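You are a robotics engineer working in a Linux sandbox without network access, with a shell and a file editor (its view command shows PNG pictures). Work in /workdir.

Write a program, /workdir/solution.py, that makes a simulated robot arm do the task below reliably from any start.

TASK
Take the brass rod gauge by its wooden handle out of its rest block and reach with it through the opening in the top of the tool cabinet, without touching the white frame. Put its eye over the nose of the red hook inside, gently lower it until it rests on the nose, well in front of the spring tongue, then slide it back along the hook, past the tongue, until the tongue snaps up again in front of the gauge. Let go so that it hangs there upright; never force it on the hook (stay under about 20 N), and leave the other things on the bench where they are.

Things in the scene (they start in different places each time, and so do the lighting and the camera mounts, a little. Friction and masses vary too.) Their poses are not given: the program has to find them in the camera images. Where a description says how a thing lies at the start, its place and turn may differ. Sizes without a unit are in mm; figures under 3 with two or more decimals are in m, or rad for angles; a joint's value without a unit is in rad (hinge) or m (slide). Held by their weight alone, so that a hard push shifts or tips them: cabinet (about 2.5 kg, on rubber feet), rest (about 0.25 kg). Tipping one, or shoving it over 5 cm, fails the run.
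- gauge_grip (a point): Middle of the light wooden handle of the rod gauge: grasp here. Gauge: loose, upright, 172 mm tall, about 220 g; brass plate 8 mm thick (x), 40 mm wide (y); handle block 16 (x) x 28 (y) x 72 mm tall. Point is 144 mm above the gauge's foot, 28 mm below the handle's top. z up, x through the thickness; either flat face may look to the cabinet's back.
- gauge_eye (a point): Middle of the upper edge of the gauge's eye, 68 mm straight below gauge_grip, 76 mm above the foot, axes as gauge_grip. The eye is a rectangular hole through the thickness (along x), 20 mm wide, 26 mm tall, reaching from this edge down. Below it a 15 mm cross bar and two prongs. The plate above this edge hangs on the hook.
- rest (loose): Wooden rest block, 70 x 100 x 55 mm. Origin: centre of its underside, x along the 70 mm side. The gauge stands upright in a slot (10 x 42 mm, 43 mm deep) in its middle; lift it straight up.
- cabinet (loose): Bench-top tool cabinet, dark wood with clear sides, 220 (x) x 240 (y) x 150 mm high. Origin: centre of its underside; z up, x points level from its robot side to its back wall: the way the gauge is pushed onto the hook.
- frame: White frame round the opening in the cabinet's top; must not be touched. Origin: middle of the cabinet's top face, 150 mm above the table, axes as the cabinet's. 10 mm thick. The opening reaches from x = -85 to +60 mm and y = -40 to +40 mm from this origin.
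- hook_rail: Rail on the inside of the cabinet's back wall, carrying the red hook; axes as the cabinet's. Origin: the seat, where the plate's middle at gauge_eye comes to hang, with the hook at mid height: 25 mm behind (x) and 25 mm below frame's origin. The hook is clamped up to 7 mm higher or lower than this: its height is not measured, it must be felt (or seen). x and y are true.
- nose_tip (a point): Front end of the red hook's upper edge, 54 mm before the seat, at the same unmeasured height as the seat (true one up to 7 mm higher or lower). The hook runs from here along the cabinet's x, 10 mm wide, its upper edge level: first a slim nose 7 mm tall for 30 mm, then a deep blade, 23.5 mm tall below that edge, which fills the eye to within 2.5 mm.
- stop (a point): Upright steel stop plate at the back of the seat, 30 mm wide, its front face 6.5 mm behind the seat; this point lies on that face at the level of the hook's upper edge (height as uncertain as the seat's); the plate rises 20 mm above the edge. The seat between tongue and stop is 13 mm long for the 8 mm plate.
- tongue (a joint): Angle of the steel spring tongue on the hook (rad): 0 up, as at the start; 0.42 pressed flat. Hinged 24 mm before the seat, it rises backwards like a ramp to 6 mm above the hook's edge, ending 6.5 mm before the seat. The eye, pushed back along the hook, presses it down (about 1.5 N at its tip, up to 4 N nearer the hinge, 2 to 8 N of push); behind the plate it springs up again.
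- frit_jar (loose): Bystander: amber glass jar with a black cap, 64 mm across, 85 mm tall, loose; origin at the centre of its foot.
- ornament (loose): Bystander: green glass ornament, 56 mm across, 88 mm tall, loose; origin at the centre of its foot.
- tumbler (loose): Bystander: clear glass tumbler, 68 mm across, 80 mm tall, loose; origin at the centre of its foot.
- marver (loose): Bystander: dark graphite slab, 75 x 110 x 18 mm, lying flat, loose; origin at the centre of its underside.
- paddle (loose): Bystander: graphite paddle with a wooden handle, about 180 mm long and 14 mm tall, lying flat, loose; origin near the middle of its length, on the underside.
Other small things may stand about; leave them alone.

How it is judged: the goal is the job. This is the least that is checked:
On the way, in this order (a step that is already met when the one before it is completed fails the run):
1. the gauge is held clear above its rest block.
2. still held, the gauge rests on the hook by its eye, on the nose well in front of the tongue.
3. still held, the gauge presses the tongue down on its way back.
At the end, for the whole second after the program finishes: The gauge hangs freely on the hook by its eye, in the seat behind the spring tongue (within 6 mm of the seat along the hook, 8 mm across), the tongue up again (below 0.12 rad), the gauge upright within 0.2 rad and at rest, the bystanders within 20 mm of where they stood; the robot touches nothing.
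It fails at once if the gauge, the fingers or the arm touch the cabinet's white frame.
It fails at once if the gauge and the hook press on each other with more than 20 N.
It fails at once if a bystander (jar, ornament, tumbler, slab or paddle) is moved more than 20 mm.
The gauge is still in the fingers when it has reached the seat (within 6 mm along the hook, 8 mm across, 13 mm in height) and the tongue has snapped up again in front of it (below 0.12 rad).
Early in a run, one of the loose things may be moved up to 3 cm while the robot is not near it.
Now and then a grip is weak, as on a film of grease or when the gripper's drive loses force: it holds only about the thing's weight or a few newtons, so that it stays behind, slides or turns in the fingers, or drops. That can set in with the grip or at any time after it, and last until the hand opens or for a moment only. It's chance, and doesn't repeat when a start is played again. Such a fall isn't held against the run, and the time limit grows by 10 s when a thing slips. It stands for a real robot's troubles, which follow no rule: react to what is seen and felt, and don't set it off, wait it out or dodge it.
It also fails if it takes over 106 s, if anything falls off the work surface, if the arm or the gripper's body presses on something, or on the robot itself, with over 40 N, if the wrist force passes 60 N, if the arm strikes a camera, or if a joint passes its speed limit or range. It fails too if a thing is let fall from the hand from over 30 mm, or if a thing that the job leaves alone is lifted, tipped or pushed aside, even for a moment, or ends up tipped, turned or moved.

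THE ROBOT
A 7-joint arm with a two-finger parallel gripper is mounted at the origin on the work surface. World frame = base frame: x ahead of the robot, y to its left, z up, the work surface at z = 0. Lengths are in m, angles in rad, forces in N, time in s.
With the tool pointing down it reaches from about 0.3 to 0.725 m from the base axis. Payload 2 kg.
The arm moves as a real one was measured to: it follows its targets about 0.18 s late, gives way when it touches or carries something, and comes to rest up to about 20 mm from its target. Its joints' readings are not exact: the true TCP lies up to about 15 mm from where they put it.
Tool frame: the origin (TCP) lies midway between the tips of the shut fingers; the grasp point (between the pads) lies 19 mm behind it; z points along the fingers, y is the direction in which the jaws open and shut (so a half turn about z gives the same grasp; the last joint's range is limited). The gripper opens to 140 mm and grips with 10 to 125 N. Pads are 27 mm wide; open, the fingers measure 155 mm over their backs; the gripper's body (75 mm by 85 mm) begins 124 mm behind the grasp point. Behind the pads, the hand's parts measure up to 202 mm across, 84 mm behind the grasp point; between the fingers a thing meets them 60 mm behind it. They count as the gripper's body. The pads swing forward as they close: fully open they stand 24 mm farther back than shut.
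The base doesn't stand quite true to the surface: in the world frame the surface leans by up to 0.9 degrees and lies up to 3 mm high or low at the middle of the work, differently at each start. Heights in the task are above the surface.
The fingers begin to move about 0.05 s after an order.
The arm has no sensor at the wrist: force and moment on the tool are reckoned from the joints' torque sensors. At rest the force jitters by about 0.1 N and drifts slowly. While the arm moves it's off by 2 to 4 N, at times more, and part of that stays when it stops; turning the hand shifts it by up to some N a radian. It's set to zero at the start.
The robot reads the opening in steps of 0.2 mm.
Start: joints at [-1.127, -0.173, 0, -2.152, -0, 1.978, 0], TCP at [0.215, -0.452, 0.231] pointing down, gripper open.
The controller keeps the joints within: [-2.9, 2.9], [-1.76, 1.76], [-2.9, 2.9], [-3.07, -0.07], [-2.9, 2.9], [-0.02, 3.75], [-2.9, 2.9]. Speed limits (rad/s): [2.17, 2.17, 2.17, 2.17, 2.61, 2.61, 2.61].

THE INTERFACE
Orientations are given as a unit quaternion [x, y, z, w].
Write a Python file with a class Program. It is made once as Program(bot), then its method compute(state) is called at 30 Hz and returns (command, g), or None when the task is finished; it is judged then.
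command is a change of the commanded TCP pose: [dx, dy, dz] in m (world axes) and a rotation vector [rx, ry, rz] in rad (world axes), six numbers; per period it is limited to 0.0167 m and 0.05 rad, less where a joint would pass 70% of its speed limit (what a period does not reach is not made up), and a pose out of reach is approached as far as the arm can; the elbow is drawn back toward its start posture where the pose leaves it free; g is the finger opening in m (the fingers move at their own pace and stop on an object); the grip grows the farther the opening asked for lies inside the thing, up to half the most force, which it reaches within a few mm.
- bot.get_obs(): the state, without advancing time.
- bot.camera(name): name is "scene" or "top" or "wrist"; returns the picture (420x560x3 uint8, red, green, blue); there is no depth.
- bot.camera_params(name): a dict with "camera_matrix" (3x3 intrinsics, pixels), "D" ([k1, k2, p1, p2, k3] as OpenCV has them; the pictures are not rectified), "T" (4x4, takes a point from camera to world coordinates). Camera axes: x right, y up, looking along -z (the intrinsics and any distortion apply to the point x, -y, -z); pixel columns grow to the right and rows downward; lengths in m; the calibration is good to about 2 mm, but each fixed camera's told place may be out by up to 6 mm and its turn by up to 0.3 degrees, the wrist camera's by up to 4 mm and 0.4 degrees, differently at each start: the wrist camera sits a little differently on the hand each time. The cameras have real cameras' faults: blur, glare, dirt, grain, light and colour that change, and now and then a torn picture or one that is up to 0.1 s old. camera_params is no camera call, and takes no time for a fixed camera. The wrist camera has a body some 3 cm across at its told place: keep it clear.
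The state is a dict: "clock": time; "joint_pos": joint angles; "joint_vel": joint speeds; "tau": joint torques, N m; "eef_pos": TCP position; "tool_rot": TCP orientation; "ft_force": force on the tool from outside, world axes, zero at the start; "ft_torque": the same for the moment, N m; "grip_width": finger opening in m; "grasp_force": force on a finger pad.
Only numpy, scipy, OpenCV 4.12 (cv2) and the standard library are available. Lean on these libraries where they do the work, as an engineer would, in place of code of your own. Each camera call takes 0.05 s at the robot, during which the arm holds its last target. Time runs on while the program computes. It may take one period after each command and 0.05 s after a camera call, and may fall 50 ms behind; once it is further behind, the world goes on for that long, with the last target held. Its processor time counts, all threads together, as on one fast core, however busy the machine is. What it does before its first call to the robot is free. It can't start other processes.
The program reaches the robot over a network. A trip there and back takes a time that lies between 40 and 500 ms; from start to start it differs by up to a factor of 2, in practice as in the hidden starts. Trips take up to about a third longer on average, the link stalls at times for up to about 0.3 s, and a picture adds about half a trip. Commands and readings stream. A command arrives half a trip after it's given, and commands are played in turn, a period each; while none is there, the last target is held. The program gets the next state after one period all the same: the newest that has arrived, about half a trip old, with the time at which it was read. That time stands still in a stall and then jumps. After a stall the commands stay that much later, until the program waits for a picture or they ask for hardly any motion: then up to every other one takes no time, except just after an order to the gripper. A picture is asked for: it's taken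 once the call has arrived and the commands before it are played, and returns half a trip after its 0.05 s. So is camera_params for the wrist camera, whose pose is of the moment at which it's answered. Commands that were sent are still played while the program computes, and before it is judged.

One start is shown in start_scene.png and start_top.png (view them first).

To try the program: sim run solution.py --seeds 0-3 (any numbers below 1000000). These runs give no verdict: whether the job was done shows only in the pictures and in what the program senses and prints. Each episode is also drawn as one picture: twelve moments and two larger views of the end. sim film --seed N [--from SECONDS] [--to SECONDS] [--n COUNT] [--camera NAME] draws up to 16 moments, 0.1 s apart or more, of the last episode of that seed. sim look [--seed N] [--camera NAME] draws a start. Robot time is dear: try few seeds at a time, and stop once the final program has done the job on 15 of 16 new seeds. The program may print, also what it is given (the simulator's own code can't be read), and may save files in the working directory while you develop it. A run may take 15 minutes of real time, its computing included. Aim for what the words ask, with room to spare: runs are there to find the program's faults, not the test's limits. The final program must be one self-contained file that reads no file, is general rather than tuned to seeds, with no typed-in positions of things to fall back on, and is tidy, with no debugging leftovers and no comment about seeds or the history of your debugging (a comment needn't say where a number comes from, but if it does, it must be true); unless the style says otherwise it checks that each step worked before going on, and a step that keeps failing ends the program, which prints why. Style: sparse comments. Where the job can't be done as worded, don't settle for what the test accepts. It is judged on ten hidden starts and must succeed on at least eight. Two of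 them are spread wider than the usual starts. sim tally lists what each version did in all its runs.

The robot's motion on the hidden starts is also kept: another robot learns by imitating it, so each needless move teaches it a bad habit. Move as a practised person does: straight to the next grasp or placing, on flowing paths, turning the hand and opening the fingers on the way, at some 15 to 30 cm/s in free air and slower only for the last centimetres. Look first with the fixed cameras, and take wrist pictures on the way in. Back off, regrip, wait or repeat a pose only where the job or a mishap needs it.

View /workdir/start_scene.png

View /workdir/start_top.png

```bash
cd /workdir; ls -la; sim --help; sim run --help; sim look --help; sim film --help; nproc; python -V; pip list 2>/dev/null
```

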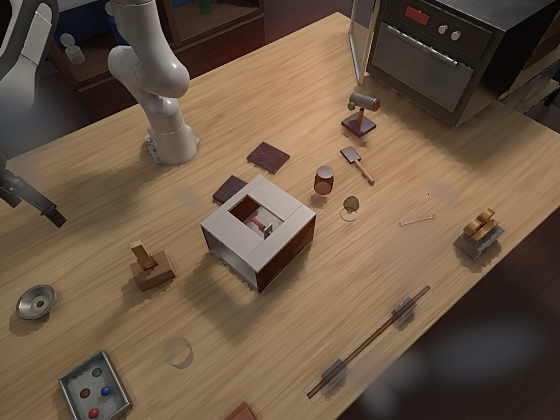

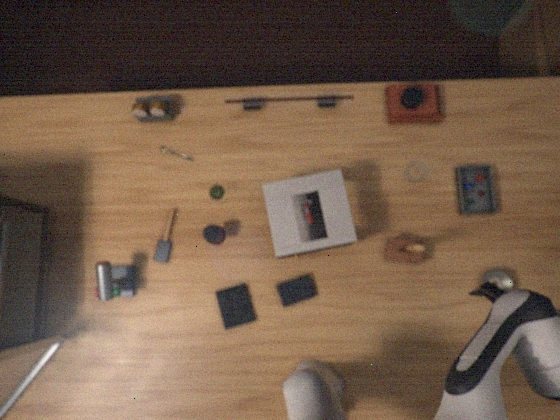

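```text
total 768
drwxr-xr-x  3 agent agent   4096 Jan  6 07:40 .
drwxr-xr-x 23 root  root    4096 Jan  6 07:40 ..
drwxr-xr-x  2 agent agent   4096 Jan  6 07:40 pics
-rw-r--r--  1 agent agent 314090 Jan  1  1970 start_scene.png
-rw-r--r--  1 agent agent 457213 Jan  1  1970 start_top.png
usage: sim [-h] {run,look,film,tally} ...

positional arguments:
  {run,look,film,tally}

options:
  -h, --help            show this help message and exit
usage: sim run [-h] [--seeds SEEDS] [--film] program

positional arguments:
  program

options:
  -h, --help     show this help message and exit
  --seeds SEEDS
  --film
usage: sim look [-h] [--seed SEED] [--camera CAMERA]

options:
  -h, --help       show this help message and exit
  --seed SEED
  --camera CAMERA
usage: sim film [-h] [--seed SEED] [--from START] [--to STOP] [--n N]
                [--camera CAMERA]

options:
  -h, --help       show this help message and exit
  --seed SEED
  --from START
  --to STOP
  --n N
  --camera CAMERA
4
Python 3.13.15
```

```bash
cd /workdir; mkdir -p d; cat > probe.py <<'E'
import numpy as np, cv2, pickle, time, os
class Program:
    def __init__(s, bot):
        s.bot=bot
        o=bot.get_obs(); print(o)
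        d={'obs':o}
        for n in ('scene','top','wrist'):
            d[n]=[bot.camera(n) for _ in range(2)]; d[n+'_p']=bot.camera_params(n); print(n,d[n+'_p'], bot.get_obs()['clock'])
        k=len([f for f in os.listdir('/workdir/d') if f.startswith('p')])
        pickle.dump(d,open('/workdir/d/p%d_%d.pkl'%(k,np.random.default_rng().integers(1e6)),'wb'))
    def compute(s,state): return None
E
sim run probe.py --seeds 0; ls d pics; sim look --seed 1 --camera wrist; python -c "import numpy,scipy,cv2;print(cv2.__version__, scipy.__version__); import matplotlib"
```

```text
seed 0: ran (3.87 s)
  peaks (forces smoothed over 0.04 s; joint_speed as a share of its limit): {'wrist_N': 0.05, 'joint_speed': 0.0}
  printed:
    {'clock': 0.0, 'joint_pos': array([-1.12700249e+00, -1.74505560e-01,  4.59158470e-06, -2.15581086e+00,
            4.70356500e-08,  1.97845181e+00,  4.62541626e-06]), 'joint_vel': array([-1.16072932e-03,  1.69690262e-04, -1.01224877e-03,  4.63496971e-04,
            7.88624801e-04,  1.73503959e-03,  2.28320582e-05]), 'tau': array([ -0.11629308, -25.54140952,  -0.25563202,  24.32979544,
             0.64788552,   2.67363383,   0.04086117]), 'eef_pos': array([ 0.21400002, -0.45011992,  0.22980934]), 'tool_rot': array([ 8.45389216e-01, -5.34148891e-01, -1.20635721e-03, -7.61768333e-04]), 'ft_force': array([0., 0., 0.]), 'ft_torque': array([-0.00429144, -0.00277586, -0.006455  ]), 'grasp_force': 0.0, 'grip_width': 0.139957}
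    scene {'camera_matrix': array([[361.725 ,   0.    , 275.3875],
           [  0.    , 361.725 , 216.5   ],
           [  0.    ,   0.    ,   1.    ]]), 'D': array([0.05, 0.  , 0.  , 0.  , 0.  ]), 'T': array([[ 0.60074339, -0.67023582,  0.43576522,  0.99051204],
           [ 0.79939627,  0.49779723, -0.33639787, -0.30017786],
           [ 0.00854319,  0.55043789,  0.83483241,  1.0181747 ],
           [ 0.        ,  0.        ,  0.        ,  1.        ]])} 0.6583
    top {'camera_matrix': array([[378.09916667,   0.        , 283.57166667],
           [  0.        , 377.62083333, 209.75083333],
           [  0.        ,   0.        ,   1.        ]]), 'D': array([-0.0562 ,  0.06441,  0.0006 ,  0.00081, -0.02084]), 'T': array([[-0.00730354,  0.984804  , -0.17351581,  0.3323718 ],
           [-0.9999519 , -0.00832861, -0.00518023,  0.04409729],
           [-0.00654666,  0.17346963,  0.98481746,  1.24082422],
           [ 0.        ,  0.        ,  0.        ,  1.        ]])} 1.4583
    wrist {'camera_matrix': array([[378.35 ,   0.   , 280.375],
           [  0.   , 378.175, 209.85 ],
           [  0.   ,   0.   ,   1.   ]]), 'D': array([-0.028 ,  0.0185,  0.    ,  0.    ,  0.    ]), 'T': array([[ 9.02958265e-01, -4.19901909e-01, -9.13715461e-02,
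             1.85133404e-01],
           [ 4.29728251e-01,  8.82335914e-01,  1.91877474e-01,
            -3.85505418e-01],
           [ 5.06791411e-05, -2.12522286e-01,  9.77156219e-01,
             4.53769605e-01],
           [ 0.00000000e+00,  0.00000000e+00,  0.00000000e+00,
             1.00000000e+00]])} 2.4583
1 run
d:
p0_79919.pkl

pics:
picture: /workdir/pics/look_1.png
4.12.0 1.16.1
Traceback (most recent call last):
  File "<string>", line 1, in <module>
    import numpy,scipy,cv2;print(cv2.__version__, scipy.__version__); import matplotlib
                                                                      ^^^^^^^^^^^^^^^^^
ModuleNotFoundError: No module named 'matplotlib'
```

View /workdir/pics/look_1.png

```bash
cd /workdir; sim run probe.py --seeds 1-11 | grep -E "^seed|\]\)\} "; ls d pics
```

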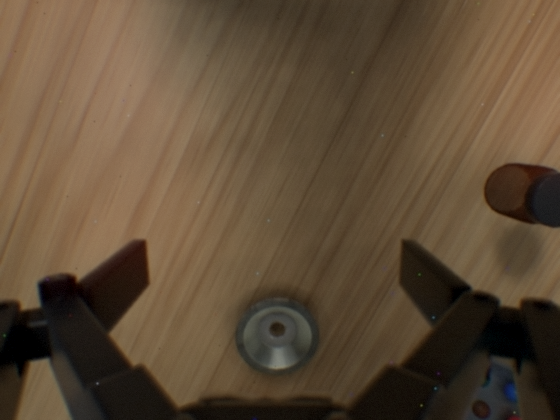

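```text
seed 1: ran (3.33 s)
           [ 0.        ,  0.        ,  0.        ,  1.        ]])} 0.525
             1.00000000e+00]])} 1.15
             1.00000000e+00]])} 1.9417
seed 2: ran (2.89 s)
           [ 0.        ,  0.        ,  0.        ,  1.        ]])} 0.425
           [ 0.        ,  0.        ,  0.        ,  1.        ]])} 0.925
             1.00000000e+00]])} 1.5333
seed 3: ran (3.27 s)
           [ 0.        ,  0.        ,  0.        ,  1.        ]])} 0.5167
           [ 0.        ,  0.        ,  0.        ,  1.        ]])} 1.1333
             1.00000000e+00]])} 1.8833
seed 4: ran (3.05 s)
           [ 0.        ,  0.        ,  0.        ,  1.        ]])} 0.475
           [ 0.        ,  0.        ,  0.        ,  1.        ]])} 1.0083
             1.00000000e+00]])} 1.6833
seed 5: ran (3.91 s)
           [ 0.        ,  0.        ,  0.        ,  1.        ]])} 0.6833
           [ 0.        ,  0.        ,  0.        ,  1.        ]])} 1.4667
             1.00000000e+00]])} 2.5
seed 6: ran (3.76 s)
           [ 0.        ,  0.        ,  0.        ,  1.        ]])} 0.6
             1.00000000e+00]])} 1.4333
             1.00000000e+00]])} 2.3417
seed 7: ran (3.3 s)
           [ 0.        ,  0.        ,  0.        ,  1.        ]])} 0.525
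           [ 0.        ,  0.        ,  0.        ,  1.        ]])} 1.1333
             1.00000000e+00]])} 1.9167
seed 8: ran (3.24 s)
           [ 0.        ,  0.        ,  0.        ,  1.        ]])} 0.5333
           [ 0.        ,  0.        ,  0.        ,  1.        ]])} 1.1417
             1.00000000e+00]])} 1.8667
seed 9: ran (3.96 s)
           [ 0.        ,  0.        ,  0.        ,  1.        ]])} 0.6833
           [ 0.        ,  0.        ,  0.        ,  1.        ]])} 1.4917
             1.00000000e+00]])} 2.5417
seed 10: ran (3.23 s)
           [ 0.        ,  0.        ,  0.        ,  1.        ]])} 0.4833
             1.00000000e+00]])} 1.125
             1.00000000e+00]])} 1.85
seed 11: ran (3.89 s)
           [ 0.        ,  0.        ,  0.        ,  1.        ]])} 0.6833
           [ 0.        ,  0.        ,  0.        ,  1.        ]])} 1.4833
             1.00000000e+00]])} 2.4833
d:
p0_79919.pkl
p10_118815.pkl
p11_973593.pkl
p1_109432.pkl
p2_596507.pkl
p3_445332.pkl
p4_967267.pkl
p5_707321.pkl
p6_254228.pkl
p7_50987.pkl
p8_931969.pkl
p9_641729.pkl

pics:
look_1.png
```

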